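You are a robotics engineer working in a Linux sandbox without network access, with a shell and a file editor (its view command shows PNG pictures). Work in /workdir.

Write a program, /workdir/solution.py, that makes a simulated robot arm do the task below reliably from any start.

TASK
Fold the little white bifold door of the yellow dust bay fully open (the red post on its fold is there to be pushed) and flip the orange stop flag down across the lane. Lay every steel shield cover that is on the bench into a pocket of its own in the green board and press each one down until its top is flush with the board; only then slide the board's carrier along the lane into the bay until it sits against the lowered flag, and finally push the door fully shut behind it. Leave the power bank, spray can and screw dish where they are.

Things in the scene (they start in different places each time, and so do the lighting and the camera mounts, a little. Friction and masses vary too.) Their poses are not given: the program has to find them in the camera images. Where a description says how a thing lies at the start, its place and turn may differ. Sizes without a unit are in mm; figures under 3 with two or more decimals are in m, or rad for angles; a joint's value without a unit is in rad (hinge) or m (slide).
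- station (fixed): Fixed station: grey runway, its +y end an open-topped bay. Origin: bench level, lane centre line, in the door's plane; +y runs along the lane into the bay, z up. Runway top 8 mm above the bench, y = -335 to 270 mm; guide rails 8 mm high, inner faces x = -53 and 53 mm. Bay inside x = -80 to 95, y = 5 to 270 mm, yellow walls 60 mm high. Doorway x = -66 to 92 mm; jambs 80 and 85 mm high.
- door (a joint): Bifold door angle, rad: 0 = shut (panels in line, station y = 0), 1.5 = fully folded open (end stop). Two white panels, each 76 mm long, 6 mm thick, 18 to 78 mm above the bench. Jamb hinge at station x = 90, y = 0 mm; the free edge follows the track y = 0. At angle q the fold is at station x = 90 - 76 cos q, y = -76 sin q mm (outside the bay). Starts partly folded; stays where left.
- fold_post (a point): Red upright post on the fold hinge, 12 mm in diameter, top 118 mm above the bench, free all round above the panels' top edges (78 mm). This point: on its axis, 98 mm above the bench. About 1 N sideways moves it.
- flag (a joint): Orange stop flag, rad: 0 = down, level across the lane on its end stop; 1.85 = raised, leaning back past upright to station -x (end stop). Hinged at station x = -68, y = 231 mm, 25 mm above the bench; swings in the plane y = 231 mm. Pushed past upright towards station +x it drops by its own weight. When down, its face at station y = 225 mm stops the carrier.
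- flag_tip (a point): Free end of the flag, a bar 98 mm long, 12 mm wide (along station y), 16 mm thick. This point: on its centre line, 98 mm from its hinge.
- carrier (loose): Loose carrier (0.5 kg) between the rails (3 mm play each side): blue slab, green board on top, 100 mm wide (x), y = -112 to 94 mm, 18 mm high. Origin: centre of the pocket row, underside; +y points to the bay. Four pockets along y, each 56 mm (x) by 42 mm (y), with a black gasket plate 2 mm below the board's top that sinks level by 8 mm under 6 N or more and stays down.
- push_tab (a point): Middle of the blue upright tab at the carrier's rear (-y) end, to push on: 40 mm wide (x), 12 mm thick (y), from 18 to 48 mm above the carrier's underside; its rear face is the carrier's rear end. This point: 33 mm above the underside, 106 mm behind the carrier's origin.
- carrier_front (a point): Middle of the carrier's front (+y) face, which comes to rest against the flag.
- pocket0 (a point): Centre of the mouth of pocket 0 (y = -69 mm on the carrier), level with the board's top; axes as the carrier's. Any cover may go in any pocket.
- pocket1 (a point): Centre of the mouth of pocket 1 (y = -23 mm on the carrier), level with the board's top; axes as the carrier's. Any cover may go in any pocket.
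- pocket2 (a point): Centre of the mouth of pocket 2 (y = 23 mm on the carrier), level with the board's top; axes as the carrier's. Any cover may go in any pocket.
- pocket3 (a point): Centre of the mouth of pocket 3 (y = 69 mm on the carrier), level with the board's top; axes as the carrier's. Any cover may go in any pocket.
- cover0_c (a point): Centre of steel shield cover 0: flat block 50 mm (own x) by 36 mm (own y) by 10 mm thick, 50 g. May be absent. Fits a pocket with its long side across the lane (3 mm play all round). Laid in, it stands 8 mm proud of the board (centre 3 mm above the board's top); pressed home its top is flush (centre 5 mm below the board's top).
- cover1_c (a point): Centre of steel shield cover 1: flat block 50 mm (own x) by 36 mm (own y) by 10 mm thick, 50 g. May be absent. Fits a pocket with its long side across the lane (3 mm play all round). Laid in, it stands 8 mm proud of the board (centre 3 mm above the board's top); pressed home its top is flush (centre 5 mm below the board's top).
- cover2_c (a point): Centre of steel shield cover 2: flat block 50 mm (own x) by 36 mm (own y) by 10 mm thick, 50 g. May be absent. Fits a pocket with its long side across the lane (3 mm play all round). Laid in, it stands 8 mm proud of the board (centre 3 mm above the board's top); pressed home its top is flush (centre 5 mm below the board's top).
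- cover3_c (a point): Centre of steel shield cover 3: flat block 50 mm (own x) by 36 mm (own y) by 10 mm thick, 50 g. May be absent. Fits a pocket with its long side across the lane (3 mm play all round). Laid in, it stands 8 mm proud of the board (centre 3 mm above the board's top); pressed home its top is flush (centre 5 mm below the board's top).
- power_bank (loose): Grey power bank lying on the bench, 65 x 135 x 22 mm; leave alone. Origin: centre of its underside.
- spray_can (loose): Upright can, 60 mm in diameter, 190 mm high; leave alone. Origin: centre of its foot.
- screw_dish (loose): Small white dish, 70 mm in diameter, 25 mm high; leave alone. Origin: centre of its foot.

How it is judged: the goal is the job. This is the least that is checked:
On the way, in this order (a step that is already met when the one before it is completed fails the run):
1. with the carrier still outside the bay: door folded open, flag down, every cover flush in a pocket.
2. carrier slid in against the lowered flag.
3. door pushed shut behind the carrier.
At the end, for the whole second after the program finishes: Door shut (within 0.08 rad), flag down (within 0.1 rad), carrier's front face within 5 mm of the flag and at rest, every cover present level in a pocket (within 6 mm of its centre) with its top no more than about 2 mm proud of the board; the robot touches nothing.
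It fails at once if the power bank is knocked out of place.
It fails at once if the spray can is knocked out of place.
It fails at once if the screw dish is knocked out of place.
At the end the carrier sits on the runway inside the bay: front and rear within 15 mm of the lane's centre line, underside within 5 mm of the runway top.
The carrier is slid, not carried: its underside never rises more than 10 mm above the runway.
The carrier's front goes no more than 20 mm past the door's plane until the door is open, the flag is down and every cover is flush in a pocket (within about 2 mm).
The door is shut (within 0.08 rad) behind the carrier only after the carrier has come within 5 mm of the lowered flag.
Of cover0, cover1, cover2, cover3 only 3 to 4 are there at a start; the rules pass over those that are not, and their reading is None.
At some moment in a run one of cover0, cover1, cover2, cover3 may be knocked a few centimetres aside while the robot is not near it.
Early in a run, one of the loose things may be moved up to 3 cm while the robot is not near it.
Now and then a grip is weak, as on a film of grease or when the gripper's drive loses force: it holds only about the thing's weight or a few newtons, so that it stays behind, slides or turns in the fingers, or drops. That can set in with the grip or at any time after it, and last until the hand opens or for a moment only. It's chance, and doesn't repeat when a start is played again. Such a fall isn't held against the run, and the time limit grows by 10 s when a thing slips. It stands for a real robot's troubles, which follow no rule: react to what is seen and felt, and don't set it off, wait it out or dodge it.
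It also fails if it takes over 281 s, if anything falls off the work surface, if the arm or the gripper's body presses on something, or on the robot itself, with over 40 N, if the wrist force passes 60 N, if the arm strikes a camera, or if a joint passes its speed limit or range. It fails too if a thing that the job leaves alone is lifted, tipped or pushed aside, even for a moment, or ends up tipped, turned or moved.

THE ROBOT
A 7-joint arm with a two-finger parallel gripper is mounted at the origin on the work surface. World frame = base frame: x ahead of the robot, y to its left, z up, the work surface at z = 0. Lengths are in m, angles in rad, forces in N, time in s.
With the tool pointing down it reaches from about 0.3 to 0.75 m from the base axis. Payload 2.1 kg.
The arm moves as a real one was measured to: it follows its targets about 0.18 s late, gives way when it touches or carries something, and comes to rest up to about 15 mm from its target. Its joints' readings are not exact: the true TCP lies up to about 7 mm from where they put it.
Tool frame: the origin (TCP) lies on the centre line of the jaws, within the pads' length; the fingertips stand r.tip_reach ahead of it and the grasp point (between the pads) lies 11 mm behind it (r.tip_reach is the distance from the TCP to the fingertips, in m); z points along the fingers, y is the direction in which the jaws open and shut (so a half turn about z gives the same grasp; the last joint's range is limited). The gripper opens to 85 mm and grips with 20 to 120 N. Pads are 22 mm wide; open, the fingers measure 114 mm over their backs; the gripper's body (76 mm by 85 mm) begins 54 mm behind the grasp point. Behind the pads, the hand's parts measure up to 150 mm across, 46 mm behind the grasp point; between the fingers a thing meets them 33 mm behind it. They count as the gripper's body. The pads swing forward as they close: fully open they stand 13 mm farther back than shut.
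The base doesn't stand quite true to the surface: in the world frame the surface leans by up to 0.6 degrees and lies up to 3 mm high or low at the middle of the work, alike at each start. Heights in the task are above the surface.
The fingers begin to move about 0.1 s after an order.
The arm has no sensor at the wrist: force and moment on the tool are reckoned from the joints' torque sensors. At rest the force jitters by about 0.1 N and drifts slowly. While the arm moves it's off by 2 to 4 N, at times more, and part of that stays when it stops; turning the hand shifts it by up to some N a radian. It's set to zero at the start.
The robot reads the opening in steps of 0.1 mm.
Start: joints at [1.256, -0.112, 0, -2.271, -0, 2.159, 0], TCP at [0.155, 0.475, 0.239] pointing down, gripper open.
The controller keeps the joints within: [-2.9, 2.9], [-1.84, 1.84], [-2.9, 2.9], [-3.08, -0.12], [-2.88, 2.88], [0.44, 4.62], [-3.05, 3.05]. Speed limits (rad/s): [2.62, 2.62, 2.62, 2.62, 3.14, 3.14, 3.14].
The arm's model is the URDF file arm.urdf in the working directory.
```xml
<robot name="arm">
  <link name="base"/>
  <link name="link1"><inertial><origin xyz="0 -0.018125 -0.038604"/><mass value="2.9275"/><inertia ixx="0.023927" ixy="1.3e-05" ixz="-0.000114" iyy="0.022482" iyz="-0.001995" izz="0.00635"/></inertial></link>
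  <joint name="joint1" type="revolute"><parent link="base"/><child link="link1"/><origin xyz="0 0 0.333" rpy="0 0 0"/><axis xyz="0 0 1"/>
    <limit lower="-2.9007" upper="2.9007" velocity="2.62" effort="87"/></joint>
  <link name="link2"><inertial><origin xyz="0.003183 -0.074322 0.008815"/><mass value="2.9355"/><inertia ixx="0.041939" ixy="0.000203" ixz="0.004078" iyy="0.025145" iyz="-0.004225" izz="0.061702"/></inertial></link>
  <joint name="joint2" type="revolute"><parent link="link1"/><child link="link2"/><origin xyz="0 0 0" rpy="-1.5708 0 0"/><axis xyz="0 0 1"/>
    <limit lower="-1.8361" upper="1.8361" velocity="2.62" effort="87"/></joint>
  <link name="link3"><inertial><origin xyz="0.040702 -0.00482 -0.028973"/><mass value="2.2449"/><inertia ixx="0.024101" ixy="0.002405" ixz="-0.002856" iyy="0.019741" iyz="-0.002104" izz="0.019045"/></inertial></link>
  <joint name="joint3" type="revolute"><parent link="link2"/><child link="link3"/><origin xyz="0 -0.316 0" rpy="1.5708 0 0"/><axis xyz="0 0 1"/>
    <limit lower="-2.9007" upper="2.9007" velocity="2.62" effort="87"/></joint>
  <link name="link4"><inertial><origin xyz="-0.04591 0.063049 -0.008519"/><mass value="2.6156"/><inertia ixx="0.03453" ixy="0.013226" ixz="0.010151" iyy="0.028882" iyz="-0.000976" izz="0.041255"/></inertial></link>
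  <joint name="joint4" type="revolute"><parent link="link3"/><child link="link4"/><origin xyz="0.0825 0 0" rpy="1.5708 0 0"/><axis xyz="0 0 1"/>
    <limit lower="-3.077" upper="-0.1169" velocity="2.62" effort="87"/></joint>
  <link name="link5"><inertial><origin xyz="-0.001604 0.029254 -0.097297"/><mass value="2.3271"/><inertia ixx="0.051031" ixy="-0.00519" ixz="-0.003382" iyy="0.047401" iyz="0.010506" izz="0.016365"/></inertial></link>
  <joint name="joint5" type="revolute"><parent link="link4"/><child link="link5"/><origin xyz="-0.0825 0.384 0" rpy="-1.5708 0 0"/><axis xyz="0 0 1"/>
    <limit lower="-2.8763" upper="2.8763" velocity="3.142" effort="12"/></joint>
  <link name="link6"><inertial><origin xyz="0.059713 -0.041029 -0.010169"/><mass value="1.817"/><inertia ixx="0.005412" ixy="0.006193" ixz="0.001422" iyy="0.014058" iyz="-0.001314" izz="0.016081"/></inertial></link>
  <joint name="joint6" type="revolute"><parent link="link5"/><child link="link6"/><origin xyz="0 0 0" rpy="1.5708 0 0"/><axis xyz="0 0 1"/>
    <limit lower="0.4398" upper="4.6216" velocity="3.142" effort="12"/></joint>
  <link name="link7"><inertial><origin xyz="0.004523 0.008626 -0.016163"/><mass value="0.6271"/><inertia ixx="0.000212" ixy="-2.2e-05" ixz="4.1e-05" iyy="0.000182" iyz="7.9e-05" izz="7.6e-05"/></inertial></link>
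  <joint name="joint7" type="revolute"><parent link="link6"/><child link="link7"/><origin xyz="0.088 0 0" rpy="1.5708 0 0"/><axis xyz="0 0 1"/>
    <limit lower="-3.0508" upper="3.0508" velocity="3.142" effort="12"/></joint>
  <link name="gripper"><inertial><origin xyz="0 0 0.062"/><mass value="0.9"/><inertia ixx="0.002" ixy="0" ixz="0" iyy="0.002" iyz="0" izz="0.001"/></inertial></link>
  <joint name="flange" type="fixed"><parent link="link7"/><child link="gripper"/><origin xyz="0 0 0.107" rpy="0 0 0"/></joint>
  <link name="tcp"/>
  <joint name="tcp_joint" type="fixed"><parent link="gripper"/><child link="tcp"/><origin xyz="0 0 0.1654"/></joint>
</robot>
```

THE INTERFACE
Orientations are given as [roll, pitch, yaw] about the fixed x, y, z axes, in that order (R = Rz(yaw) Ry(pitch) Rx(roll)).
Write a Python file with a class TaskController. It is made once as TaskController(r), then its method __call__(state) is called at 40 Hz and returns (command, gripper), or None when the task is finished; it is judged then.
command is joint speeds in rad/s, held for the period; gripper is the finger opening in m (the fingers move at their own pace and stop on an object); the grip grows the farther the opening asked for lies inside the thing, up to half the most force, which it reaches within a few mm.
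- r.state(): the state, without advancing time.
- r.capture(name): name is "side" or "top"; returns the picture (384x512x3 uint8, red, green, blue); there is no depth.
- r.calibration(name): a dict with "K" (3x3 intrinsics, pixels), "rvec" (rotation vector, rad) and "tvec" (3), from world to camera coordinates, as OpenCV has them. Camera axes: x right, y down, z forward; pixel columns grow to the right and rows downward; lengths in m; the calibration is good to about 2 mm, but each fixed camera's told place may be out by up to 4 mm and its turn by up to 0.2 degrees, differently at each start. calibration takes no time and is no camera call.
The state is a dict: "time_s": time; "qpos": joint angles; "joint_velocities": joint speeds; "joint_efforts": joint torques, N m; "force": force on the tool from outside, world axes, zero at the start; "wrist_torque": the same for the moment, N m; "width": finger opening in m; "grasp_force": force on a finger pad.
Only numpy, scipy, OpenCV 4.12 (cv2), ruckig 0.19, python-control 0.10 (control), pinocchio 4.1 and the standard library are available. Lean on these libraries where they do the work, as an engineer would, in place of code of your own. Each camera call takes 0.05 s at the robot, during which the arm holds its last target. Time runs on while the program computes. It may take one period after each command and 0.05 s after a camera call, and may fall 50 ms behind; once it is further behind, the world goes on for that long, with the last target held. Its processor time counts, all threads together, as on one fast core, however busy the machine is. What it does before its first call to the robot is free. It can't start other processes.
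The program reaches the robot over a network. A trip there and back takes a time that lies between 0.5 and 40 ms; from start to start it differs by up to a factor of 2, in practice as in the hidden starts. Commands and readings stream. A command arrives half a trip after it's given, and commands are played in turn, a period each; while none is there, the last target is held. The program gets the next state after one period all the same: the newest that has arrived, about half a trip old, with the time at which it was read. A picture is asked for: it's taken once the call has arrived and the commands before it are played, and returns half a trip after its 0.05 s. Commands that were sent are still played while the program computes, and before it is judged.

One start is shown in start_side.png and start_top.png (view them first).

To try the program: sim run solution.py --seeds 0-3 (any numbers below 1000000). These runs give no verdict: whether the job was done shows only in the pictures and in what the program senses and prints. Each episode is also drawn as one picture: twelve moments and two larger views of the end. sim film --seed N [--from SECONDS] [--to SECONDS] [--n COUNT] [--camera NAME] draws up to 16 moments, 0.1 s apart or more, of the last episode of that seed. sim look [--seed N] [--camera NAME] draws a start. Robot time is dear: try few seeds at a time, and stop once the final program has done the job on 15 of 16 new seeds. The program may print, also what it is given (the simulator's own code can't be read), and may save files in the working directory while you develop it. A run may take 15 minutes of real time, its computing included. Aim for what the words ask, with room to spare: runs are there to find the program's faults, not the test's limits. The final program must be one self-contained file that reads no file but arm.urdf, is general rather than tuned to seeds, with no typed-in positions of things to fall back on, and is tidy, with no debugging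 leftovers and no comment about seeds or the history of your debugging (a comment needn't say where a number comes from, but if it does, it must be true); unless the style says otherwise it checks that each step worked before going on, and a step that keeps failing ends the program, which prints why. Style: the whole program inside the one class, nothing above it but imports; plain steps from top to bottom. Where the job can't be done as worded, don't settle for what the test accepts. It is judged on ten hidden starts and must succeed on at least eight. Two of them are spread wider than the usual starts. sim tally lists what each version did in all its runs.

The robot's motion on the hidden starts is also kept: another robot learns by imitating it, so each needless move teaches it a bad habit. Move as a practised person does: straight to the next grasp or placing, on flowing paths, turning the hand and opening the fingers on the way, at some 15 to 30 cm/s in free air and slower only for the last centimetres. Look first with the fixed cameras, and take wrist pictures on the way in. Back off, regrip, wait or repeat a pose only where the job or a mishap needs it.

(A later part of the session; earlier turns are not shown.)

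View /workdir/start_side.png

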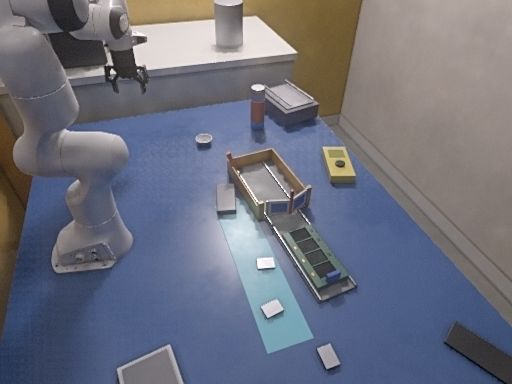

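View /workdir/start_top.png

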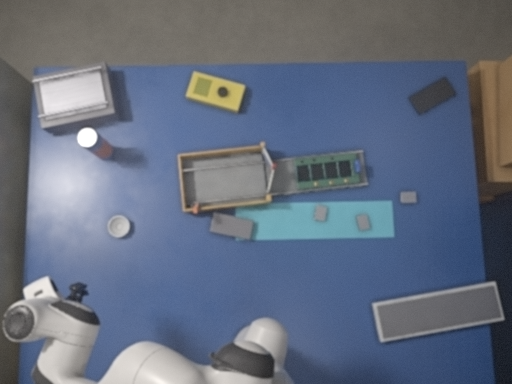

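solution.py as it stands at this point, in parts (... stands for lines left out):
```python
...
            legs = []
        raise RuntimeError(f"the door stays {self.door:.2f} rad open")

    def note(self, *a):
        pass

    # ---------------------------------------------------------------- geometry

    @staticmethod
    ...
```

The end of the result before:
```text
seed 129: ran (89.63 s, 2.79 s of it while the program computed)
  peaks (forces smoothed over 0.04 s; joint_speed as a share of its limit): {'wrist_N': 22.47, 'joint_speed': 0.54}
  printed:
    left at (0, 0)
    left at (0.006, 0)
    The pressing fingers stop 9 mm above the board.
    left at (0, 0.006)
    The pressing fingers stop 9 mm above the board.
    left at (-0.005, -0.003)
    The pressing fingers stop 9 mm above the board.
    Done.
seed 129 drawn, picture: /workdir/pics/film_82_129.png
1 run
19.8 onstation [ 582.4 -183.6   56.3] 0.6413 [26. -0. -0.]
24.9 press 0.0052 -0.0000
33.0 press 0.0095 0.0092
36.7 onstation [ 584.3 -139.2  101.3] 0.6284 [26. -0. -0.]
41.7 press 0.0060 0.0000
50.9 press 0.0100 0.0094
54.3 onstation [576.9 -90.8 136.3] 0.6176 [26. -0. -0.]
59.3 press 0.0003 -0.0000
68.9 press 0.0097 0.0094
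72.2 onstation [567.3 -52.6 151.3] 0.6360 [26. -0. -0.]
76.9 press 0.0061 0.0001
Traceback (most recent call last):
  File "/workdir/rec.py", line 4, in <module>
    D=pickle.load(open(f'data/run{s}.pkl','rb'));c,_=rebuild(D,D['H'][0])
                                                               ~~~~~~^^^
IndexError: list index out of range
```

```bash
cd /workdir; cp solution.py logged.py; python - <<'E'
import re
s=open('solution.py').read()
s=s.replace('    def note(self, *a):\n        pass\n\n','')
s=re.sub(r'(?m)^ *(self\.note\(.*|self\.held = .*)\n','',s)
open('solution.py','w').write(s)
E
cat -n solution.py | sed -n 1,400p
```

```bash
cd /workdir; sleep 1; cat -n solution.py | sed -n '401,$p'
```

```text
     1	from collections import deque
     2	from itertools import product
     3	
     4	import cv2
     5	import numpy as np
     6	import pinocchio as pin
     7	from scipy.optimize import linprog
     8	
     9	
    10	class TaskController:
    11	    """Drops the flag, opens the door, seats the covers, slides the carrier in and shuts the door.
    12	
    13	    The steps are generators that advance one control period per yield; `job` lists them.
    14	    A thing's pose is (x, y, yaw). The hand's pose is (x, y, z, yaw) of its shut fingertips,
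    15	    pointing down, with z above the bench; at yaw 0 the jaws open along y.
    16	    """
    17	
    18	    DT = 0.025
    19	
    20	    # The arm's response, fitted to a recorded motion: joint and flange springs and dampers,
    21	    # dry friction, torque offsets, and the periods from a goal to its reading.
    22	    JOINT_K = np.array([40.0, 30, 50, 25, 35, 25, 10])
    23	    JOINT_D = np.array([4.0, 6, 5, 5, 3, 2, 1])
    24	    FLANGE_K = np.array([400.0, 400, 400, 15, 15, 15])
    25	    FLANGE_D = np.array([37.0, 37, 37, 2, 2, 2])
    26	    FRICTION = np.array([0.87, 1.19, 0.68, 1.3, 0.7, 0.42, 0.55])
    27	    TORQUE_OFFSET = np.array([0.22, 0.32, 0, -0.14, 0, -0.16, 0.17])
    28	    DELAY = 7
    29	
    30	    # The bench's lean against the base, z = SURFACE . (x, y, 1), fitted to fingertip touches.
    31	    SURFACE = np.array([-0.0055, 0.0044, 0.0013])
    32	
    33	    # Boxes round the arm's links: joint, low corner, high corner.
    34	    LINKS = ((3, (-0.07, -0.08, -0.38), (0.15, 0.12, 0.07)),
    35	             (4, (-0.15, -0.06, -0.12), (0.06, 0.14, 0.08)),
    36	             (5, (-0.06, -0.06, -0.28), (0.06, 0.13, 0.06)),
    37	             (6, (-0.05, -0.06, -0.05), (0.13, 0.09, 0.06)),
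    38	             (7, (-0.05, -0.05, -0.09), (0.05, 0.05, 0.12)),
    39	             (7, (0.0, -0.04, 0.05), (0.095, 0.04, 0.115)))
    40	
    41	    # Shapes of things in their own frames: x from, x to, y from, y to, top above the bench.
    42	    COVER = (-0.025, 0.025, -0.018, 0.018, 0.010)
    43	    POWER_BANK = (-0.0325, 0.0325, -0.0675, 0.0675, 0.022)
    44	    DISH = (-0.035, 0.035, -0.035, 0.035, 0.025)
    45	    RUNWAY = (-0.060, 0.060, -0.335, 0.0, 0.008)
    46	    BAY = (-0.086, 0.101, 0.0, 0.276, 0.060)
    47	    JAMB = (-0.086, -0.066, -0.008, 0.008, 0.080)
    48	    OPEN_DOOR = (0.075, 0.108, -0.082, 0.008, 0.118)
    49	    RAILS = ((-0.060, -0.053, -0.335, 0.270, 0.016), (0.053, 0.060, -0.335, 0.270, 0.016))
    50	    BOARD = (-0.050, 0.050, -0.112, 0.094, 0.026)
    51	    TAB = (-0.020, 0.020, -0.112, -0.100, 0.056)
    52	    POCKET_Y = (-0.069, -0.023, 0.023, 0.069)
    53	    BOARD_TOP = 0.026
    54	
    55	    FAST, NEAR, TOUCH = 0.26, 0.14, 0.022   # speeds: in free air, near things, into contact
    56	    PUSH_HEIGHT = 0.092                     # fingertips for post and flag, above panels and jambs
    57	    GRIP_HEIGHT = 0.005                     # fingertips above a held cover's underside
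    58	    FINGER = 0.014                          # from the hand's axis to the back of a shut finger
    59	    HOVER = 0.006                           # a held cover above the board while it is lined up
    60	
    61	    def __init__(self, r):
    62	        self.model = pin.buildModelFromUrdf("arm.urdf")
    63	        self.data = self.model.createData()
    64	        self.tcp = self.model.getFrameId("tcp")
    65	        self.flange = self.model.getFrameId("gripper")
    66	        self.r = r
    67	        self.state = r.state()
    68	        self.offset = np.zeros(3)           # where the joint readings put the cameras' origin
    69	        self.offset_variance = np.eye(2) * 0.004 ** 2
    70	        self.target = self.state["qpos"].copy()
    71	        self.planned = deque([self.target.copy()] * (self.DELAY + 1), self.DELAY + 1)
    72	        self.forces = deque([self.state["force"]] * 12, 12)
    73	        self.slide = np.zeros(7)
    74	        self.trim = -self.TORQUE_OFFSET
    75	        self.goal = self.hand()
    76	        self.opening = 0.085
    77	        self.load = 0.0
    78	        self.in_contact = False
    79	        self.unloaded = None                # force reading just before a contact
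    80	        self.cameras = {}
    81	        lean = np.eye(4)
    82	        lean[2, [0, 1, 3]] = self.SURFACE
    83	        for name in ("top", "side"):
    84	            c = r.calibration(name)
    85	            rotation = cv2.Rodrigues(np.asarray(c["rvec"], float))[0]
    86	            self.cameras[name] = np.asarray(c["K"]) @ np.c_[rotation, c["tvec"]] @ lean
    87	        self.covers, self.filled = [], []
    88	        self.cover_count = 3                # at least; raised when a fourth is seen
    89	        self.bystanders = {}                # shape: pose
    90	        self.free_spot = None
    91	        self.bench_felt = False
    92	        self.board_level = self.BOARD_TOP   # as last felt by the fingertips
    93	        self.steps = self.job()
    94	
    95	    def __call__(self, state):
    96	        self.state = state
    97	        self.forces.append(state["force"])
    98	        try:
    99	            next(self.steps)
   100	            return self.track(), self.opening
   101	        except StopIteration:
   102	            return None
   103	        except RuntimeError as reason:
   104	            print("Stopped:", reason)
   105	            return None
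   106	
   107	    # ---------------------------------------------------------------- the job
   108	
   109	    def job(self):
   110	        self.survey()
   111	        yield from self.clear_the_way()
   112	        yield from self.seat_covers()
   113	        yield from self.slide_carrier()
   114	        yield from self.shut_door()
   115	        print("Done.")
   116	
   117	    def survey(self):
   118	        """Finds everything while the arm is still out of the way."""
   119	        self.look()
   120	        self.find_carrier()
   121	        self.find_station()
   122	        self.find_loose_things()
   123	        self.door, self.flag = self.door_angle(), self.flag_angle()
   124	        if len(self.covers) < 3:
   125	            raise RuntimeError(f"only {len(self.covers)} covers are to be seen")
   126	
   127	    def clear_the_way(self):
   128	        """Tips the flag over in passing, then folds the door open."""
   129	        for _ in range(3):
   130	            legs = self.flag_stroke() if self.flag > 0.4 else []
   131	            if self.door < 1.42:
   132	                yield from self.push_door(legs, 1.5)
   133	            else:
   134	                yield from self.move(*legs)
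   135	            yield from self.settle()
   136	            self.look()
   137	            self.door, self.flag = self.door_angle(), self.flag_angle()
   138	            if self.door >= 1.42 and self.flag <= 0.4:
   139	                return
   140	            yield from self.rise(0.14)
   141	        raise RuntimeError(f"door at {self.door:.2f} rad and flag at {self.flag:.2f} rad after three tries")
   142	
   143	    def flag_stroke(self):
   144	        def at(x, z):
   145	            return self.pose(self.station, x, 0.231, z, -np.pi / 2)
   146	        return [(at(-0.150, 0.145), self.FAST, 0.008), (at(-0.132, self.PUSH_HEIGHT), 0.2),
   147	                (at(-0.052, self.PUSH_HEIGHT), 0.12), (at(-0.040, 0.125), 0.2)]
   148	
   149	    def push_door(self, legs, end):
   150	        """Pushes the post along its arc with the side of the barely parted fingers, up to the door's stop."""
   151	        way = 1 if end > self.door else -1
   152	
   153	        def at(angle, gap, z=self.PUSH_HEIGHT):
   154	            x, y = self.post(angle) - way * (0.017 + gap) * np.array([np.sin(angle), -np.cos(angle)])
   155	            return self.pose(self.station, x, y, z, angle - np.pi / 2)
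   156	        legs = legs + [(at(self.door, 0.022, 0.140), self.FAST, 0.008), (at(self.door, 0.018), self.NEAR)]
   157	        legs += [(at(angle, 0.0), 0.09) for angle in np.linspace(self.door, end - way * 0.15, 8)]
   158	        legs += [(at(end, -0.032), 0.03)]
   159	        stop = at(end, 0.0)[:2] - at(end, 1.0)[:2]
   160	        yield from self.move(*legs, feel=(stop, 5.0))
   161	        yield from self.move((at(end, 0.015, self.PUSH_HEIGHT + 0.005), self.NEAR))
   162	
   163	    def seat_covers(self):
   164	        """Seats the covers one by one, looking for the next while the last is being pressed."""
   165	        self.find_loose_things()
   166	        seated, setbacks = True, 0
   167	        while len(self.filled) < self.cover_count:
   168	            if not seated or not self.covers:
   169	                yield from self.find_missing_covers()
   170	            seated = yield from self.seat_next_cover(setbacks)
   171	            setbacks = 0 if seated else setbacks + 1
   172	            if setbacks > 6:
   173	                raise RuntimeError("a cover keeps failing to go into its pocket")
   174	            if seated and len(self.filled) < 4:
   175	                self.look()
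   176	                self.find_loose_things()
   177	
   178	    def seat_next_cover(self, setbacks):
   179	        """Picks, lays and presses a cover; one that a mishap has left awkwardly is dealt with first."""
   180	        pocket, cover, grasp = self.choose_cover()
   181	        self.covers = [other for other in self.covers if other is not cover]
   182	        on_bench = cover[3] < 0.002
   183	        if on_bench:
   184	            self.free_spot = cover
   185	        for k in range(4):
   186	            step = self.pocket(k)[:2] - cover[:2]
   187	            if np.linalg.norm(step) < 0.009 and abs(np.sin(cover[2] - self.carrier[2])) < 0.1 and setbacks < 3:
   188	                yield from self.drag(cover, step)
   189	                return (yield from self.press_flush(k))
   190	        slope = self.resting_plane(cover)[1:]
   191	        if not on_bench and (np.linalg.norm(slope) > 0.08 or setbacks >= 3):
   192	            yield from self.take_leaning_cover(cover, slope)
   193	            return False
   194	        if on_bench and grasp["room"] < 0.001 + 0.002 * min(setbacks, 2):
   195	            yield from self.drag_clear(cover)
   196	            return False
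   197	        return ((yield from self.pick(cover, grasp)) and (yield from self.lay(grasp, pocket))
   198	                and (yield from self.press_flush(pocket)))
   199	
   200	    def find_missing_covers(self):
   201	        """After a mishap: looks from where the hand is and, if a cover is missing, with the arm aside."""
   202	        aside = self.above(self.pose(self.station, -0.10, 0.13), 0.17)
   203	        aside[3] = self.goal[3]
   204	        for legs in ([], [(self.above(self.goal, 0.15), self.FAST), (aside, self.FAST)]):
   205	            yield from self.rise(0.11, *legs)
   206	            yield from self.settle()
   207	            self.look()
   208	            self.find_loose_things()
   209	            if len(self.covers) + len(self.filled) >= self.cover_count:
   210	                return
   211	        while len(self.covers) + len(self.filled) < self.cover_count:
   212	            self.covers.append(self.find_stray_cover())
   213	
   214	    def drag_clear(self, cover):
   215	        """Draws a hemmed-in cover out under the fingertips, to where there is room to grip it."""
   216	        print("There is no room for the fingers beside the cover.")
   217	        rim = self.outline(self.COVER, 0.008)
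   218	        things = [(self.station, self.RUNWAY), (self.station, self.BAY), *self.loose_things()]
   219	
   220	        def room(step):
   221	            return sum(min(self.distance(frame, shape, self.world(cover, rim)[:, :2] + share * step).min()
   222	                           for frame, shape in things) for share in (0.3, 0.6, 1.0))
   223	        steps = [0.04 * np.array([np.cos(a), np.sin(a)]) for a in np.arange(16) * np.pi / 8]
   224	        yield from self.drag(cover, max(steps, key=room))
   225	
   226	    def drag(self, cover, step):
   227	        """Sets the shut fingertips on a cover and slides it by `step`."""
   228	        top = self.grasp(cover, 0.050, 0.0, 0.0)["pose"]
   229	        yield from self.rise(0.09, (self.above(top, 0.105), self.FAST, 0.0),
   230	                             (self.above(top, cover[3] + 0.024), self.NEAR),
   231	                             (self.above(top, cover[3] - 0.008), self.TOUCH), feel=((0, 0, -1), 3.0))
   232	        yield from self.move((self.goal + [*step, 0, 0], 0.05))
   233	
   234	    def take_leaning_cover(self, cover, slope):
   235	        """Grips a leaning cover by its more level pair of sides and lays it flat on the bench."""
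   236	        print("A cover lies askew on the station.")
   237	        across = 0.050 if abs(slope[0]) < abs(slope[1]) else 0.036
   238	        grasp = max((self.grasp(cover, across, 0.012, shift) for shift in (0, -0.006, 0.006)),
   239	                    key=lambda grasp: grasp["room"] - 0.1 * abs(grasp["shift"]))
   240	        if (yield from self.pick(cover, grasp, leaning=True)):
   241	            yield from self.set_down(grasp)
   242	
   243	    def set_down(self, grasp):
   244	        """Puts the held cover back where the last one was taken from the bench."""
   245	        spot = self.grasp(self.free_spot, grasp["across"], 0.006, 0)["pose"]
   246	        height = max(self.travel_height(spot), self.travel_height(self.goal)) + 0.01
   247	        yield from self.rise(height, (self.above(spot, height), self.FAST), (self.above(spot, 0.03), self.NEAR),
   248	                             (self.above(spot, -0.004), self.TOUCH), feel=((0, 0, -1), 3.5))
   249	        self.opening = grasp["across"] + 0.014
   250	        yield from self.wait(0.3)
   251	
   252	    def choose_cover(self):
   253	        """Next pocket, rear first, and the nearest cover that the fingers have room to take."""
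   254	        pocket = min(k for k in range(4 - self.cover_count, 4) if k not in self.filled)
   255	        options = []
   256	        strays = [cover for cover in self.covers if cover[3] > 0.002]
   257	        for cover, across in product(strays or self.covers, (0.050, 0.036)):
   258	            # Across the short side, a finger would come down on the tab behind pocket 0.
   259	            if across == 0.036 and pocket == 0:
   260	                continue
   261	            for margin, shift in product((0.012, 0.009, 0.006), (0, -0.006, 0.006)):
   262	                grasp = self.grasp(cover, across, margin, shift)
   263	                cost = (-grasp["room"] + 0.15 * abs(shift) + 0.002 * (across == 0.036)
   264	                        + 0.004 * np.linalg.norm(cover[:2] - self.goal[:2]) + 0.0005 * grasp["turning"])
   265	                options.append((cost, cover, grasp))
   266	        return pocket, *min(options, key=lambda option: option[0])[1:]
   267	
   268	    def grasp(self, cover, across, margin, shift):
   269	        """A grasp over the side `across`, opened by `margin` a side, `shift` off the middle."""
   270	        turn = np.pi / 2 if across == 0.050 else 0.0
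   271	        yaws = cover[2] + turn + np.pi * np.arange(-3, 4)
   272	        yaws = yaws[np.abs(np.arctan2(cover[1], cover[0]) - yaws) < 2.85]
   273	        turning, yaw = min((abs(a - self.goal[3]) + 1.1 * abs(a - self.carrier[2] - turn), a) for a in yaws)
   274	        pose = self.pose((*cover[:2], yaw), shift, 0, cover[3] + self.GRIP_HEIGHT)
   275	        return {"pose": pose, "across": across, "open": across + 2 * margin, "shift": shift, "turn": turn,
   276	                "turning": turning, "room": min(self.clearance(pose, across + 2 * margin, cover), margin)}
   277	
   278	    def pick(self, cover, grasp, leaning=False):
   279	        """Straddles the cover and grips its upper half. The first time, feels for the bench's height."""
   280	        def at(tips, width):
   281	            return self.above(grasp["pose"], cover[3] + tips - self.tips_drawn_back(width))
   282	        wide, across = grasp["open"], grasp["across"]
   283	        height = max(self.travel_height(cover), self.travel_height(self.goal))
   284	        legs = [(self.above(grasp["pose"], height), self.FAST, wide), (at(0.024, wide), self.NEAR)]
   285	        if self.bench_felt:
   286	            legs += [(at(0.001 if leaning else self.GRIP_HEIGHT, wide), 0.04)]
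   287	        else:
   288	            legs += [(at(0.012, wide), 0.06), (at(-0.014, wide), self.TOUCH)]
   289	        touched = yield from self.rise(height - 0.015, *legs, feel=((0, 0, -1), 4.0))
   290	        tips = self.hand()[2] - at(0, wide)[2]
   291	        if not self.bench_felt and touched and tips < 0.008:
   292	            self.shift_frame((0, 0, tips))
   293	            self.bench_felt = True
   294	        elif not self.bench_felt or touched and tips > 0.007 and not leaning:
   295	            print("The fingers did not get down beside the cover.")
   296	            return False
   297	
   298	        tips = max(tips + 0.001, 0.003) if leaning and touched else self.GRIP_HEIGHT
   299	        if touched:
   300	            yield from self.move((at(tips, wide), 0.05))
   301	
   302	        # The tips swing down as they close, so the hand rises to keep them level.
   303	        grasp["z"] = self.hand()[2] - cover[3]
   304	        for width in np.arange(wide, across - 0.036, -0.0025):
   305	            self.goal = at(tips, max(width, across))
   306	            self.opening = np.clip(width + 0.013, across - 0.012, wide)
   307	            if self.state["grasp_force"] < 1:
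   308	                grasp["z"] = self.hand()[2] - cover[3] + 0.0012    # squeezing draws the cover further out
   309	            yield
   310	        grasp["shift"] = self.local((0, 0, self.goal[3]), self.hand()[:2] - cover[:2])[0]
   311	        if self.holding(grasp) or leaning and self.state["width"] > across - 0.006:
   312	            return True
   313	        print("The fingers missed the cover.")
   314	        self.opening = wide
   315	        yield from self.wait(0.3)
   316	        return False
   317	
   318	    def lay(self, grasp, pocket):
   319	        """Carries the cover over its pocket, lines it up by the side camera and sets it in."""
   320	        on_rim = self.BOARD_TOP + grasp["z"]
   321	        hover = self.pose(self.pocket(pocket), 0, 0, on_rim + self.HOVER, grasp["turn"])
   322	        hover = self.pose(hover[[0, 1, 3]], grasp["shift"], 0, hover[2])
   323	        height = max(self.travel_height(self.goal), self.travel_height(hover))
   324	        yield from self.rise(height - 0.01, (self.above(hover, height), self.FAST), (hover, 0.11),
   325	                             until=lambda: not self.holding(grasp))
   326	        missed = []
   327	        for _ in range(4):
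   328	            yield from self.settle()
   329	            if not self.holding(grasp):
   330	                print("The cover slipped out of the fingers.")
   331	                return False
   332	            self.look("side")
   333	            self.follow_carrier()
   334	            seen = self.find_held_cover(grasp, missed)
   335	            missed.append(seen - self.hand()[:2])
   336	            aim = self.hand() + np.r_[self.pocket(pocket)[:2] - seen, 0, 0]
   337	            aim[3] = self.carrier[2] + grasp["turn"]
   338	            yield from self.move((self.above(aim, on_rim + 0.004), 0.025), (self.above(aim, on_rim - 0.012), 0.016),
   339	                                 feel=((0, 0, -1), 3.0))
   340	            touched = self.hand()
   341	            yield from self.bear_down(10.0)
   342	            # Inside the pocket the gasket gives way until the fingertips meet the board.
   343	            sunk = touched[2] - self.hand()[2]
   344	            tips = self.hand()[2] + self.tips_drawn_back(grasp["across"]) - self.board_level
   345	            yield from self.ease_off()
   346	            if tips < 0.002 or tips < 0.004 and sunk > 0.002:
   347	                self.opening = grasp["across"] + 0.008
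   348	                yield from self.wait(0.1)
   349	                yield from self.move((self.above(self.goal, self.BOARD_TOP + 0.012), 0.1))
   350	                return True
   351	            print("The cover stands on the pocket's rim.")
   352	            yield from self.move((self.above(self.goal, max(on_rim, self.goal[2]) + 0.005), 0.05))
   353	        yield from self.set_down(grasp)
   354	        return False
   355	
   356	    def press_flush(self, pocket):
   357	        """Shuts the fingers above the cover and presses it down to the board's level."""
   358	        self.opening = 0.0
   359	        yield from self.wait(0.2)
   360	        yield from self.move((self.above(self.goal, self.BOARD_TOP - 0.008), self.TOUCH), feel=((0, 0, -1), 3.0))
   361	        touched = self.hand()[2]
   362	        yield from self.bear_down(14.0)
   363	        proud = self.hand()[2] - self.board_level
   364	        yield from self.ease_off()
   365	        if abs(proud) > 0.0035:
   366	            print(f"The pressing fingers stop {proud * 1000:.0f} mm above the board.")
   367	            return False
   368	        self.filled.append(pocket)
   369	        self.board_level += proud
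   370	        return True
   371	
   372	    def slide_carrier(self):
   373	        """Pushes on the tab, along the lane, until the carrier meets the flag."""
   374	        x, y = self.local(self.station, self.pose(self.carrier, 0, -0.112)[:2])
   375	
   376	        def at(y, z=0.038):
   377	            return self.pose(self.station, 0, y, z)
   378	        behind, home = y - self.FINGER, 0.019 - self.FINGER
   379	        legs = [(self.above(self.goal, 0.075), 0.2), (at(behind - 0.024, 0.085), self.FAST),
   380	                (at(behind - 0.018), self.NEAR), (at(behind + 0.005), 0.05),
   381	                (at(home - 0.016), 0.14), (at(home + 0.035), 0.025)]
   382	        stopped = yield from self.move(*legs, feel=(at(1.0)[:2] - at(0.0)[:2], 7.0))
   383	        short = home - self.local(self.station, self.hand()[:2])[1]
   384	        if not stopped or abs(short) > 0.012:
   385	            raise RuntimeError(f"the carrier does not meet the flag ({short * 1000:.0f} mm short)")
   386	        self.clear_of_tab = at(home - short - 0.014)
   387	
   388	    def shut_door(self):
   389	        legs = [(self.clear_of_tab, self.NEAR), (self.pose(self.station, 0.005, -0.03, 0.140), 0.22)]
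   390	        for _ in range(3):
   391	            yield from self.push_door(legs, 0.0)
   392	            yield from self.move((self.pose(self.station, 0.014, -0.06, 0.17, -np.pi / 2), 0.2))
   393	            yield from self.settle()
   394	            self.look()
   395	            self.door, self.flag = self.door_angle(), self.flag_angle()
   396	            if self.door < 0.09:
   397	                return
   398	            legs = []
   399	        raise RuntimeError(f"the door stays {self.door:.2f} rad open")
   400
```

```text
   401	    # ---------------------------------------------------------------- geometry
   402	
   403	    @staticmethod
   404	    def pose(frame, x, y, z=0.0, yaw=0.0):
   405	        c, s = np.cos(frame[2]), np.sin(frame[2])
   406	        return np.array([frame[0] + c * x - s * y, frame[1] + s * x + c * y, z, frame[2] + yaw])
   407	
   408	    @staticmethod
   409	    def local(frame, xy):
   410	        c, s = np.cos(frame[2]), np.sin(frame[2])
   411	        return (xy - np.asarray(frame[:2])) @ np.array([[c, -s], [s, c]])
   412	
   413	    @staticmethod
   414	    def world(frame, points):
   415	        c, s = np.cos(frame[2]), np.sin(frame[2])
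   416	        return points[..., :3] @ np.array([[c, s, 0], [-s, c, 0], [0, 0, 1]]) + [frame[0], frame[1], 0]
   417	
   418	    @staticmethod
   419	    def placed(points, poses):
   420	        """A thing's points in the world, for each of many poses."""
   421	        x, y, z = points.T
   422	        c, s = np.cos(poses[:, 2:3]), np.sin(poses[:, 2:3])
   423	        return np.stack([poses[:, :1] + c * x - s * y, poses[:, 1:2] + s * x + c * y, z + 0 * c], -1)
   424	
   425	    @staticmethod
   426	    def above(pose, z):
   427	        return np.array([pose[0], pose[1], z, pose[3]])
   428	
   429	    @staticmethod
   430	    def post(angle):
   431	        return np.array([0.090 - 0.076 * np.cos(angle), -0.076 * np.sin(angle)])
   432	
   433	    @staticmethod
   434	    def tips_drawn_back(width):
   435	        """How far behind their shut place the fingertips stand, as they swing on their links."""
   436	        return 0.0572 - np.sqrt(0.0575 ** 2 - (width / 2 - 0.0055) ** 2)
   437	
   438	    @staticmethod
   439	    def within_reach(points):
   440	        return np.abs(np.linalg.norm(points[:, :2], axis=1) - 0.53) < 0.28
   441	
   442	    def loose_things(self):
   443	        """Pose and shape of each thing known to lie loose on the bench."""
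   444	        return [(c, self.COVER) for c in self.covers] + [(pose, shape) for shape, pose in self.bystanders.items()]
   445	
   446	    def pocket(self, k):
   447	        return self.pose(self.carrier, 0, self.POCKET_Y[k])[[0, 1, 3]]
   448	
   449	    def travel_height(self, place):
   450	        """Above the tab, and near the bay above the jambs too."""
   451	        return 0.105 if self.local(self.station, place[:2])[1] > -0.08 else 0.078
   452	
   453	    def hand_boxes(self, width):
   454	        """Boxes round the gripper: along the pads, along the jaws, up from the shut fingertips."""
   455	        w, z = width / 2, self.tips_drawn_back(width)
   456	        finger = np.array([((-0.011, w, z), (0.011, w + 0.008, z + 0.02)),
   457	                           ((-0.014, w, z + 0.02), (0.014, w + 0.015, z + 0.04)),
   458	                           ((-0.018, w, z + 0.04), (0.018, w + 0.028, z + 0.055)),
   459	                           ((-0.020, w, z + 0.052), (0.020, 0.063 + 0.28 * w, 0.10))])
   460	        body = [((-0.022, -0.043, 0.073), (0.022, 0.043, 0.11)), ((-0.038, -0.038, 0.11), (0.038, 0.038, 0.17))]
   461	        return np.concatenate([finger, finger * [1, -1, 1], body])
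   462	
   463	    def distance(self, frame, shape, xy):
   464	        """Distance of points from a thing's outline, negative inside."""
   465	        p = self.local(frame, xy)
   466	        d = np.maximum([shape[0], shape[2]] - p, p - [shape[1], shape[3]])
   467	        return np.linalg.norm(np.maximum(d, 0), axis=-1) + np.minimum(d.max(-1), 0)
   468	
   469	    def clearance(self, pose, width, cover):
   470	        """Least gap between the open hand at a grasp and the things round it."""
   471	        boxes = self.hand_boxes(width)
   472	        points = np.array([(x, y, low[2]) for low, high in boxes for x in (low[0], 0, high[0])
   473	                           for y in (low[1], high[1])]) + [0, 0, cover[3] - 0.008]
   474	        points = self.world(pose[[0, 1, 3]], points)
   475	        things = [(self.station, shape) for shape in (*self.RAILS, self.BAY, self.JAMB, self.OPEN_DOOR)]
   476	        things += [(self.carrier, self.BOARD), (self.carrier, self.TAB)]
   477	        things += [(c, self.COVER) for c in self.covers if c is not cover]
   478	        gaps = [self.distance(frame, shape, points[points[:, 2] < shape[4], :2]).min(initial=1.0)
   479	                for frame, shape in things if shape[4] > cover[3] + 0.002]
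   480	        gaps += [self.distance(pose, shape, points[points[:, 2] < shape[4], :2]).min(initial=1.0) - 0.006
   481	                 for shape, pose in self.bystanders.items()]
   482	        return min(gaps)
   483	
   484	    # ---------------------------------------------------------------- moving
   485	
   486	    def hand(self):
   487	        """The hand's pose by the joint readings."""
   488	        pin.framesForwardKinematics(self.model, self.data, self.state["qpos"])
   489	        tcp = self.data.oMf[self.tcp]
   490	        tips = tcp.act(np.array([0, 0, self.r.tip_reach])) - self.offset
   491	        tips[2] -= self.SURFACE @ [*tips[:2], 1]
   492	        return np.r_[tips, np.arctan2(tcp.rotation[1, 0], tcp.rotation[0, 0])]
   493	
   494	    def shift_frame(self, shift):
   495	        """Corrects the link between joint readings and scene without moving the arm."""
   496	        self.offset += shift
   497	        self.goal = self.goal - np.r_[shift, 0]
   498	
   499	    def holding(self, grasp):
   500	        return abs(self.state["width"] - grasp["across"]) < 0.004
   501	
   502	    def move(self, *legs, until=None, feel=None):
   503	        """Flows through legs of (pose, speed[, opening ordered as the leg begins]).
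   504	
   505	        Returns True if cut short: by `until()`, or on the last leg by `feel`, a direction
   506	        and the rise of the force against it that means contact.
   507	        """
   508	        poses, times = [self.goal], [0.0]
   509	        for pose, speed, *_ in legs:
   510	            change = pose - poses[-1]
   511	            times.append(times[-1] + max(np.linalg.norm(change[:3]) / speed, abs(change[3]) / 1.5, 1e-6))
   512	            poses.append(pose)
   513	        window = np.hanning(17)
   514	        clock = np.arange(-14, times[-1] / self.DT + 16) * self.DT
   515	        path = np.transpose([np.convolve(np.interp(clock, times, column), window / window.sum(), "valid")
   516	                             for column in np.transpose(poses)])
   517	        self.unloaded = None
   518	        for now, self.goal in zip(clock[8:], path):
   519	            for begin, leg in zip(times, legs):
   520	                if len(leg) == 3 and now >= begin:
   521	                    self.opening = leg[2]
   522	            if now > 0.25 and self.unloaded is None:
   523	                self.in_contact = False
   524	            if until and until():
   525	                return True
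   526	            if feel and now >= (times[-2] + 0.2 if len(legs) > 1 else -1):
   527	                against = -np.array(self.forces)[:, :len(feel[0])] @ feel[0]
   528	                if self.unloaded is None:
   529	                    self.unloaded = np.median(against)
   530	                self.in_contact |= against[-1] - self.unloaded > feel[1] / 2
   531	                if against[-1] - self.unloaded > feel[1]:
   532	                    return True
   533	            yield
   534	        return False
   535	
   536	    def rise(self, z, *legs, **guards):
   537	        return (yield from self.move((self.above(self.goal, max(z, self.goal[2])), 0.2), *legs, **guards))
   538	
   539	    def wait(self, seconds):
   540	        for _ in range(round(seconds / self.DT)):
   541	            yield
   542	
   543	    def settle(self):
   544	        """Lets the arm catch up with its goal."""
   545	        yield from self.wait(self.DELAY * self.DT)
   546	        for _ in range(12):
   547	            if np.abs(self.state["joint_velocities"]).max() < 0.02:
   548	                return
   549	            yield
   550	
   551	    def bear_down(self, force):
   552	        """Leans on what the hand touches until it bears `force` and has stopped giving way."""
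   553	        self.in_contact = True
   554	        heights = deque(maxlen=5)
   555	        for _ in range(100):
   556	            heights.append(self.hand()[2])
   557	            borne = np.median(np.array(self.forces)[-3:, 2]) - self.unloaded
   558	            if borne < force:
   559	                self.load = min(self.load + 16 * self.DT, force + 8)
   560	                self.goal = self.goal - [0, 0, 0.012 * self.DT, 0]
   561	            elif len(heights) == 5 and np.ptp(heights) < 0.0002:
   562	                return
   563	            yield
   564	
   565	    def ease_off(self):
   566	        load, low, high = self.load, self.goal[2], self.hand()[2]
   567	        for share in np.cos(np.linspace(0, np.pi / 2, 10)[1:]) ** 2:
   568	            self.load, self.goal = share * load, self.above(self.goal, high + share * (low - high))
   569	            yield
   570	
   571	    def track(self):
   572	        """Joint speeds that take the arm's springs to where they hold the hand on its goal."""
   573	        model, data, aligned = self.model, self.data, pin.LOCAL_WORLD_ALIGNED
   574	        q = self.planned[-1].copy()
   575	        rotation = pin.rpy.rpyToMatrix(np.pi, 0, self.goal[3])
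   576	        position = self.goal[:3] + self.offset + [0, 0, self.r.tip_reach + self.SURFACE @ [*self.goal[:2], 1]]
   577	        free = [0, 1, 3, 4, 5, 6]
   578	        for _ in range(2):
   579	            jacobian = pin.computeFrameJacobian(model, data, q, self.tcp, aligned)
   580	            pin.framesForwardKinematics(model, data, q)
   581	            tcp = data.oMf[self.tcp]
   582	            miss = np.r_[position - tcp.translation, pin.log3(rotation @ tcp.rotation.T)]
   583	            q[free] += np.linalg.solve(jacobian[:, free], miss)
   584	        if np.abs(miss).max() > 0.01 or np.any((q < model.lowerPositionLimit) | (q > model.upperPositionLimit)):
   585	            raise RuntimeError("the next place is out of the arm's reach")
   586	        self.planned.append(q)
   587	        q = self.planned[-3]
   588	        speed = (self.planned[-2] - self.planned[-4]) / (2 * self.DT)
   589	        next_speed = (self.planned[-1] - self.planned[-2]) / self.DT
   590	        acceleration = np.median(np.diff(self.planned, 2, axis=0)[-3:], 0) / self.DT ** 2
   591	
   592	        flange = pin.computeFrameJacobian(model, data, q, self.flange, aligned)
   593	        stiffness = np.diag(self.JOINT_K) + flange.T * self.FLANGE_K @ flange
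   594	        damping = np.diag(self.JOINT_D) + flange.T * self.FLANGE_D @ flange
   595	        error = self.planned[0] - self.state["qpos"]
   596	        correction = 0 * error if self.in_contact else error / (1 + speed @ speed / 0.1)
   597	        self.slide = np.clip(self.slide + np.clip((next_speed + 3 * correction) / 0.015, -0.35, 0.35), -1, 1)
   598	        self.trim = np.clip(self.trim + 1.2 * self.DT * stiffness @ correction, -3, 3)
   599	        torque = (pin.rnea(model, data, q, speed, acceleration) - pin.computeGeneralizedGravity(model, data, q)
   600	                  + damping @ speed + 0.9 * self.FRICTION * self.slide + self.trim - self.load * jacobian[2])
   601	        wanted = q + np.linalg.solve(stiffness, torque) + 0.3 * error
   602	        command = (wanted - self.target) / self.DT
   603	        command /= max(1, np.abs(command / model.velocityLimit).max() / 0.8)
   604	        self.target += command * self.DT
   605	        return command
   606	
   607	    # ---------------------------------------------------------------- seeing
   608	
   609	    def look(self, *names):
   610	        """Takes pictures and keeps their brightness, which is sharp, and colours, which are blurred."""
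   611	        self.views = {}
   612	        for name in names or ("side", "top"):
   613	            r, g, b = cv2.split(self.r.capture(name).astype(np.float32))
   614	            most, least = np.maximum(np.maximum(r, g), b), np.minimum(np.minimum(r, g), b)
   615	            light = 0.3 * r + 0.59 * g + 0.11 * b
   616	            self.views[name] = {"light": light, "shade": np.log(light + 20), "grey": least / (most + 5),
   617	                                "green": g - np.maximum(r, b), "warm": (r + g) / 2 - b,
   618	                                "red": r - g - 0.5 * np.maximum(g - b, 0)}
   619	        self.state = self.r.state()
   620	        hand = self.hand()
   621	        self.blockers = [(self.data.oMi[joint].inverse(), np.array([box])) for joint, *box in self.LINKS]
   622	        self.blockers.append((pin.SE3(pin.rpy.rpyToMatrix(0, 0, hand[3]), hand[:3]).inverse(),
   623	                              self.hand_boxes(self.state["width"] + 0.004)))
   624	
   625	    def eye(self, name):
   626	        return -np.linalg.solve(self.cameras[name][:, :3], self.cameras[name][:, 3])
   627	
   628	    def pixels(self, name, points):
   629	        p = points @ self.cameras[name][:, :3].T + self.cameras[name][:, 3]
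   630	        return (p[..., :2] / p[..., 2:]).astype(np.float32)
   631	
   632	    def sample(self, name, layer, points):
   633	        return cv2.remap(self.views[name][layer], self.pixels(name, points), None, cv2.INTER_CUBIC,
   634	                         borderMode=cv2.BORDER_REPLICATE)
   635	
   636	    def visible(self, name, points, margin=0.008, more=()):
   637	        """Which points lie in the picture with no part of the robot in front of them."""
   638	        pixels = self.pixels(name, points)
   639	        seen = np.all((pixels > 1) & (pixels < np.array(self.views[name]["light"].shape[::-1]) - 2), -1)
   640	        for frame, boxes in [*self.blockers, *more]:
   641	            start = points @ frame.rotation.T + frame.translation
   642	            ray = frame.act(self.eye(name)) - start + 1e-12
   643	            for box in boxes:
   644	                a, b = (box.min(0) - margin - start) / ray, (box.max(0) + margin - start) / ray
   645	                seen &= np.maximum(np.minimum(a, b).max(-1), 0) > np.maximum(a, b).min(-1)
   646	        return seen
   647	
   648	    @staticmethod
   649	    def outline(shape, step):
   650	        """Points along a rectangle, as rows of x, y, z, inward normal and the number of the side."""
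   651	        x0, x1, y0, y1, z = shape
   652	        corners = np.array([(x0, y0), (x1, y0), (x1, y1), (x0, y1), (x0, y0)])
   653	        rows = []
   654	        for side, (a, b) in enumerate(zip(corners, corners[1:])):
   655	            length = np.linalg.norm(b - a)
   656	            dx, dy = (b - a) / length
   657	            rows += [(a[0] + dx * t, a[1] + dy * t, z, -dy, dx, side)
   658	                     for t in np.linspace(0.003, length - 0.003, int(length / step))]
   659	        return np.array(rows)
   660	
   661	    def facing(self, name, frame, edges):
< truncated lines 262-299 >
...n, row) = cv2.minMaxLoc(match)
   700	            matches.append((best, *grid[row + 11, column + 25, :2], yaw))
   701	        best, *guess = max(matches)
   702	        if best < 0.9:
   703	            raise RuntimeError("the green board is not to be seen")
   704	        rims = np.vstack([self.outline((-0.028, 0.028, y - 0.021, y + 0.021, self.BOARD_TOP), 0.004)
   705	                          for y in self.POCKET_Y])
   706	        fits = {name: self.best_pose(lambda p: -self.contrast(name, "light", rims, p, 0.0015).mean(1),
   707	                                     np.array(guess), (0.002, 0.002, 0.025), (n, n, 2))[0]
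   708	                for name, n in (("top", 2), ("side", 9))}
   709	        self.carrier = (fits["top"] + fits["side"]) / 2
   710	        for name, fit in fits.items():
   711	            self.cameras[name][:, 3] += self.cameras[name][:, :2] @ (fit - self.carrier)[:2]
   712	
   713	        # The board's strongest marks in the side view, to follow the carrier by.
   714	        marks = np.array([(x, y, self.BOARD_TOP, *normal) for x in np.arange(-0.045, 0.046, 0.0025)
   715	                          for y in np.arange(-0.115, 0.093, 0.0025) for normal in ((1, 0), (0, 1))])
   716	        strength = self.contrast("side", "shade", marks, self.carrier[None], 0.002)[0]
   717	        strongest = np.argsort(-np.abs(strength))[:1200]
   718	        self.marks = np.c_[marks, strength][strongest]
   719	        gaskets = self.world(self.carrier, np.array([[(0, y, self.BOARD_TOP) for y in self.POCKET_Y]]))
   720	        self.gasket_shade = self.sample("top", "shade", gaskets).max()
   721	
   722	    def find_station(self):
   723	        """Finds the station along the carrier's line, by its outline against the blue bench."""
   724	        guess = self.pose(self.carrier, 0, 0.19)[[0, 1, 3]]
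   725	        bay, runway = self.outline(self.BAY, 0.012), self.outline((*self.RUNWAY[:4], self.RAILS[0][4]), 0.012)
   726	        edges = {name: np.vstack([bay[bay[:, 5] != 0], runway[runway[:, 5] != 2]]) for name in self.views}
   727	        for name in self.views:
   728	            edges[name][self.facing(name, guess, edges[name]), 2] = 0
   729	        self.station, _ = self.best_pose(
   730	            lambda p: sum(self.contrast(name, "warm", edges[name], p, 0.004).mean(1) for name in self.views),
   731	            guess, (0.004, 0.005, 0.02), (2, 16, 2))
   732	
   733	    def follow_carrier(self):
   734	        marks = self.marks[self.visible("side", self.world(self.carrier, self.marks))]
   735	        for k in self.filled:
   736	            marks = marks[(np.abs(marks[:, 0]) > 0.033) | (np.abs(marks[:, 1] - self.POCKET_Y[k]) > 0.027)]
   737	        if len(marks) < 40:
   738	            return
   739	
   740	        def likeness(poses):
   741	            now = self.contrast("side", "shade", marks, poses, 0.002)
   742	            return now @ marks[:, 5] / np.linalg.norm(now, axis=1) / np.linalg.norm(marks[:, 5])
   743	        before = likeness(self.carrier[None])[0]
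   744	        counts = (1, 1, 1) if before > 0.7 else (2, 14, 1)
   745	        pose, after = self.best_pose(likeness, self.carrier, (0.0025, 0.0025, 0.02), counts)
   746	        if after > max(0.6, before + 0.07):
   747	            self.carrier = pose
   748	
   749	    def door_angle(self):
   750	        angles = np.arange(-0.1, 1.6, 0.01)
   751	        posts = np.array([[(*self.post(a), z) for z in np.linspace(0.025, 0.115, 12)] for a in angles])
   752	        return angles[self.reddest(self.world(self.station, posts))]
   753	
   754	    def flag_angle(self):
   755	        angles = np.arange(-0.1, 1.95, 0.05)
   756	        bars = np.array([[(-0.068 + d * np.cos(a), 0.231, 0.025 + d * np.sin(a))
   757	                          for d in np.linspace(0.04, 0.095, 8)] for a in angles])
   758	        return angles[self.reddest(self.world(self.station, bars))]
   759	
   760	    def reddest(self, lines):
   761	        total = count = 0
   762	        for name in self.views:
   763	            seen = self.visible(name, lines, 0.002)
   764	            total += np.sum(self.sample(name, "red", lines) * seen, 1)
   765	            count += seen.sum(1)
   766	        return np.argmax(total / (count + 1))
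   767	
   768	    def fit_block(self, edges, guess, steps, counts):
   769	        """Fits a grey thing's outline. Scores its faintest side, less any unevenness of its top."""
   770	        sides = edges[:, 5:] == np.arange(4)
   771	        sides = sides / sides.sum(0)
   772	        names = [name for name in self.views if self.visible(name, self.world(guess, edges)).all()]
   773	        if not names:
   774	            return guess, 0.0
   775	
   776	        def strength(poses):
   777	            shown = np.mean([self.contrast(name, "grey", edges, poses, 0.006)
   778	                             + 0.5 * np.abs(self.contrast(name, "shade", edges, poses, 0.003))
   779	                             for name in names], 0) @ sides
   780	            # A side that lies against the grey runway need not show.
   781	            gap = self.distance(self.station, self.RUNWAY, self.placed(sides.T @ edges[:, :3], poses)[..., :2])
   782	            return np.where(np.abs(gap - 0.004) < 0.008, np.maximum(shown, 0.25), shown)
   783	        pose, _ = self.best_pose(lambda p: np.sort(strength(p)) @ [1, 0.1, 0.1, 0.1], guess, steps, counts)
   784	        top = self.world(pose, np.array([edges[:, :3] * [k, k, 1] for k in (0.3, 0.6)]))
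   785	        return pose, strength(pose[None]).min() - np.mean([self.sample(name, "shade", top).std() for name in names])
   786	
   787	    def grey_spots(self, size, count):
   788	        """Places on the bench, off the station, that are greyer than their surroundings."""
   789	        grid = self.bench_grid(0.01)
   790	        station = np.minimum(*(self.distance(self.station, shape, grid[..., :2]) for shape in (self.RUNWAY, self.BAY)))
   791	        spots = []
   792	        for name in self.views:
   793	            grey = self.sample(name, "grey", grid)
   794	            grey[station < 0.004] = np.median(grey)
   795	            blob = cv2.GaussianBlur(grey, (0, 0), size / 0.016) - cv2.GaussianBlur(grey, (0, 0), size / 0.006)
   796	            peaks = (blob == cv2.dilate(blob, np.ones((7, 7)))) & (blob > 0.015) & (station > 0.008)
   797	            places, strength = grid[peaks], blob[peaks]
   798	            good = self.visible(name, places) & self.within_reach(places)
   799	            spots += zip(strength[good], places[good, :2])
   800	        chosen = []
   801	        for _, place in sorted(spots, key=lambda spot: -spot[0]):
   802	            if all(np.linalg.norm(place - other[:2]) > size / 2 for other in chosen):
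   803	                chosen.append(np.r_[place, 0])
   804	        return chosen[:count]
   805	
   806	    def find_loose_things(self):
   807	        self.follow_carrier()
   808	        self.find_bystanders()
   809	        self.find_covers()
   810	
   811	    def find_bystanders(self):
   812	        """Finds the power bank and the dish: they are grey too, and the fingers must keep off them."""
   813	        rim = np.array([(0.034 * np.cos(a), 0.034 * np.sin(a), 0.025, -np.cos(a), -np.sin(a), k // 6)
   814	                        for k, a in enumerate(np.arange(24) * np.pi / 12)])
   815	        for shape, edges, size, steps, counts in (
   816	                (self.POWER_BANK, self.outline(self.POWER_BANK, 0.014), 0.09, (0.009, 0.009, 0.2), (4, 4, 8)),
   817	                (self.DISH, rim, 0.07, (0.005, 0.005, 0), (7, 7, 0))):
   818	            guesses = [self.bystanders[shape]] if shape in self.bystanders else self.grey_spots(size, 6)
   819	            pose, score = max((self.fit_block(edges, guess, steps, counts) for guess in guesses),
   820	                              key=lambda fit: fit[1], default=(None, 0))
   821	            if score > (0.04 if shape == self.POWER_BANK else 0.17):
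   822	                self.bystanders[shape] = pose
   823	
   824	    def find_covers(self):
   825	        """Finds the covers on the bench, as (x, y, yaw, height of the underside); keeps those now hidden."""
   826	        edges = self.outline(self.COVER, 0.006)
   827	        found = []
   828	        for guess in self.grey_spots(0.04, 10):
   829	            if all(self.distance(pose, shape, guess[:2]) > 0.005 for shape, pose in self.bystanders.items()):
   830	                pose, score = self.fit_block(edges, guess, (0.004, 0.004, 0.26), (3, 3, 6))
   831	                if score > 0.08 and self.distance(self.station, self.RUNWAY, self.world(pose, edges)[:, :2]).min() > -0.004:
   832	                    found.append((score, np.r_[pose, 0]))
   833	        for cover in self.covers:
   834	            if not any(self.visible(name, self.world(cover, edges), 0.015).all() for name in self.views):
   835	                found.append((0, cover))
   836	        self.covers = []
   837	        for score, cover in sorted(found, key=lambda fit: -fit[0]):
   838	            known = len(self.filled) + len(self.covers)
   839	            apart = all(np.linalg.norm(cover[:2] - other[:2]) > 0.033 for other in self.covers)
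   840	            if apart and known < (4 if score > 0.135 else self.cover_count):
   841	                self.covers.append(cover)
   842	        self.cover_count = max(self.cover_count, len(self.filled) + len(self.covers))
   843	
   844	    def find_stray_cover(self):
   845	        """Searches the top view for a cover that lies on the station or hard against something."""
   846	        edges = self.outline(self.COVER, 0.007)
   847	        sides = edges[:, 5:] == np.arange(4)
   848	        sides = sides / sides.sum(0)
   849	        inside = np.array(list(product(np.linspace(-0.019, 0.019, 5), np.linspace(-0.012, 0.012, 4), [0.010])))
   850	
   851	        def score(poses, base):
   852	            raised = edges + [0, 0, base, 0, 0, 0]
   853	            strength = (np.abs(self.contrast("top", "shade", raised, poses, 0.003))
   854	                        + np.maximum(self.contrast("top", "grey", raised, poses, 0.005), 0)) @ sides
   855	            top = self.sample("top", "shade", self.placed(inside + [0, 0, base], poses))
   856	            total = np.sort(strength) @ [0.6, 0.4, 0.2, 0.1] - 2 * top.std(1)
   857	            for k in self.filled:
   858	                total -= ((np.linalg.norm(poses[:, :2] - self.pocket(k)[:2], axis=1) < 0.014)
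   859	                          & (np.abs(np.sin(poses[:, 2] - self.carrier[2])) < 0.7))
   860	            return total
   861	        grid = self.bench_grid(0.025)
   862	        places = grid[(self.sample("top", "grey", grid) > 0.8)
   863	                      & (self.sample("top", "shade", grid) > self.gasket_shade + 0.25)]
   864	        places = places[self.visible("top", places, 0.02) & self.within_reach(places), :2]
   865	        places = places[self.local(self.station, places)[:, 1] < self.BAY[3] / 2]
   866	        for frame, shape in [(self.station, self.BAY), *self.loose_things()]:
   867	            places = places[self.distance(frame, shape, places) > 0.008]
   868	        poses = [np.c_[places, np.full(len(places), yaw)] for yaw in np.arange(16) * np.pi / 16]
   869	        scores = np.concatenate([score(p, 0.015) for p in poses])
   870	        fits = []
   871	        for guess in np.vstack(poses)[np.argsort(-scores)[:8]]:
   872	            base = self.resting_plane(guess)[0]
   873	            fits.append(self.best_pose(lambda p: score(p, base), guess, (0.002, 0.002, 0.08), (2, 2, 2)))
   874	        pose, best = max(fits, key=lambda fit: fit[1])
   875	        if best < 0.05:
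   876	            raise RuntimeError("a cover is nowhere to be seen")
   877	        # On the board it may lie partly in a pocket, a little lower.
   878	        return np.r_[pose, min(self.resting_plane(pose)[0], self.board_level - 0.001)]
   879	
   880	    def resting_plane(self, pose):
   881	        """Height and slopes of a cover's underside: the lowest plane that clears what is under it."""
   882	        own = np.array([(x, y, 0) for x in np.linspace(-0.024, 0.024, 13) for y in np.linspace(-0.017, 0.017, 10)])
   883	        xy = self.world(pose, own)[:, :2]
   884	        things = [(self.station, shape) for shape in (self.RUNWAY, *self.RAILS)] + [(self.carrier, self.BOARD)]
   885	        ground = np.max([shape[4] * (self.distance(frame, shape, xy) < 0) for frame, shape in things], 0)
   886	        return linprog([1, 0, 0], -np.c_[np.ones(len(own)), own[:, :2]], -ground, bounds=(None, None)).x
   887	
   888	    def find_held_cover(self, grasp, missed):
   889	        """Where the side camera sees the held cover, ruling out the `missed` places in the hand."""
   890	        hand = self.hand()
   891	        guess = self.pose(hand[[0, 1, 3]], -grasp["shift"], 0, 0, -grasp["turn"])[[0, 1, 3]]
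   892	        top = self.outline(self.COVER, 0.002) + [0, 0, hand[2] - grasp["z"], 0, 0, 0]
   893	        edges = np.vstack([top, top[self.facing("side", guess, top)] - [0, 0, 0.010, 0, 0, 0]])
   894	        tab = (pin.SE3(pin.rpy.rpyToMatrix(0, 0, self.carrier[2]), np.r_[self.carrier[:2], 0]).inverse(),
   895	               np.array([[(*self.TAB[0:3:2], 0), (*self.TAB[1:4:2], self.TAB[4])]]))
   896	        edges = edges[self.visible("side", self.world(guess, edges), 0.0, [tab])]
   897	
   898	        # An error in the hand's place shows in the cover's: the jaws centre it, but along
   899	        # the pads the cover keeps the error with which it was picked up.
   900	        pads_then, pads_now = (np.array([np.cos(yaw), np.sin(yaw)]) for yaw in (grasp["pose"][3], hand[3]))
   901	        shows = np.eye(2) - np.outer(pads_now, pads_then)
   902	        noise = np.eye(2) * 0.0013 ** 2 + np.outer(pads_now, pads_now) * 0.002 ** 2
   903	        weight = np.linalg.inv(shows @ self.offset_variance @ shows.T + noise)
   904	
   905	        def score(poses):
   906	            contrast = self.contrast("side", "light", edges, poses, 0.0025)
   907	            strength = np.maximum(contrast, -0.5 * contrast * (edges[:, 2] == top[0, 2])).mean(1)
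   908	            off = poses[:, :2] - guess[:2]
   909	            strength *= 1 - 0.03 * np.minimum(np.sum(off @ weight * off, 1), 12)
   910	            for place in missed:
   911	                strength *= np.linalg.norm(poses[:, :2] - hand[:2] - place, axis=1) > 0.002
   912	            return strength
   913	        pose, best = self.best_pose(score, guess, (0.0015, 0.0015, 0.0), (14, 14, 0))
   914	        off = (pose - guess)[:2]
   915	        if not missed and off @ weight @ off < 12:
   916	            gain = self.offset_variance @ shows.T @ weight
   917	            self.offset_variance += np.eye(2) * 0.001 ** 2 - gain @ shows @ self.offset_variance
   918	            self.shift_frame(np.r_[-gain @ off, 0])
   919	        return pose[:2]
```

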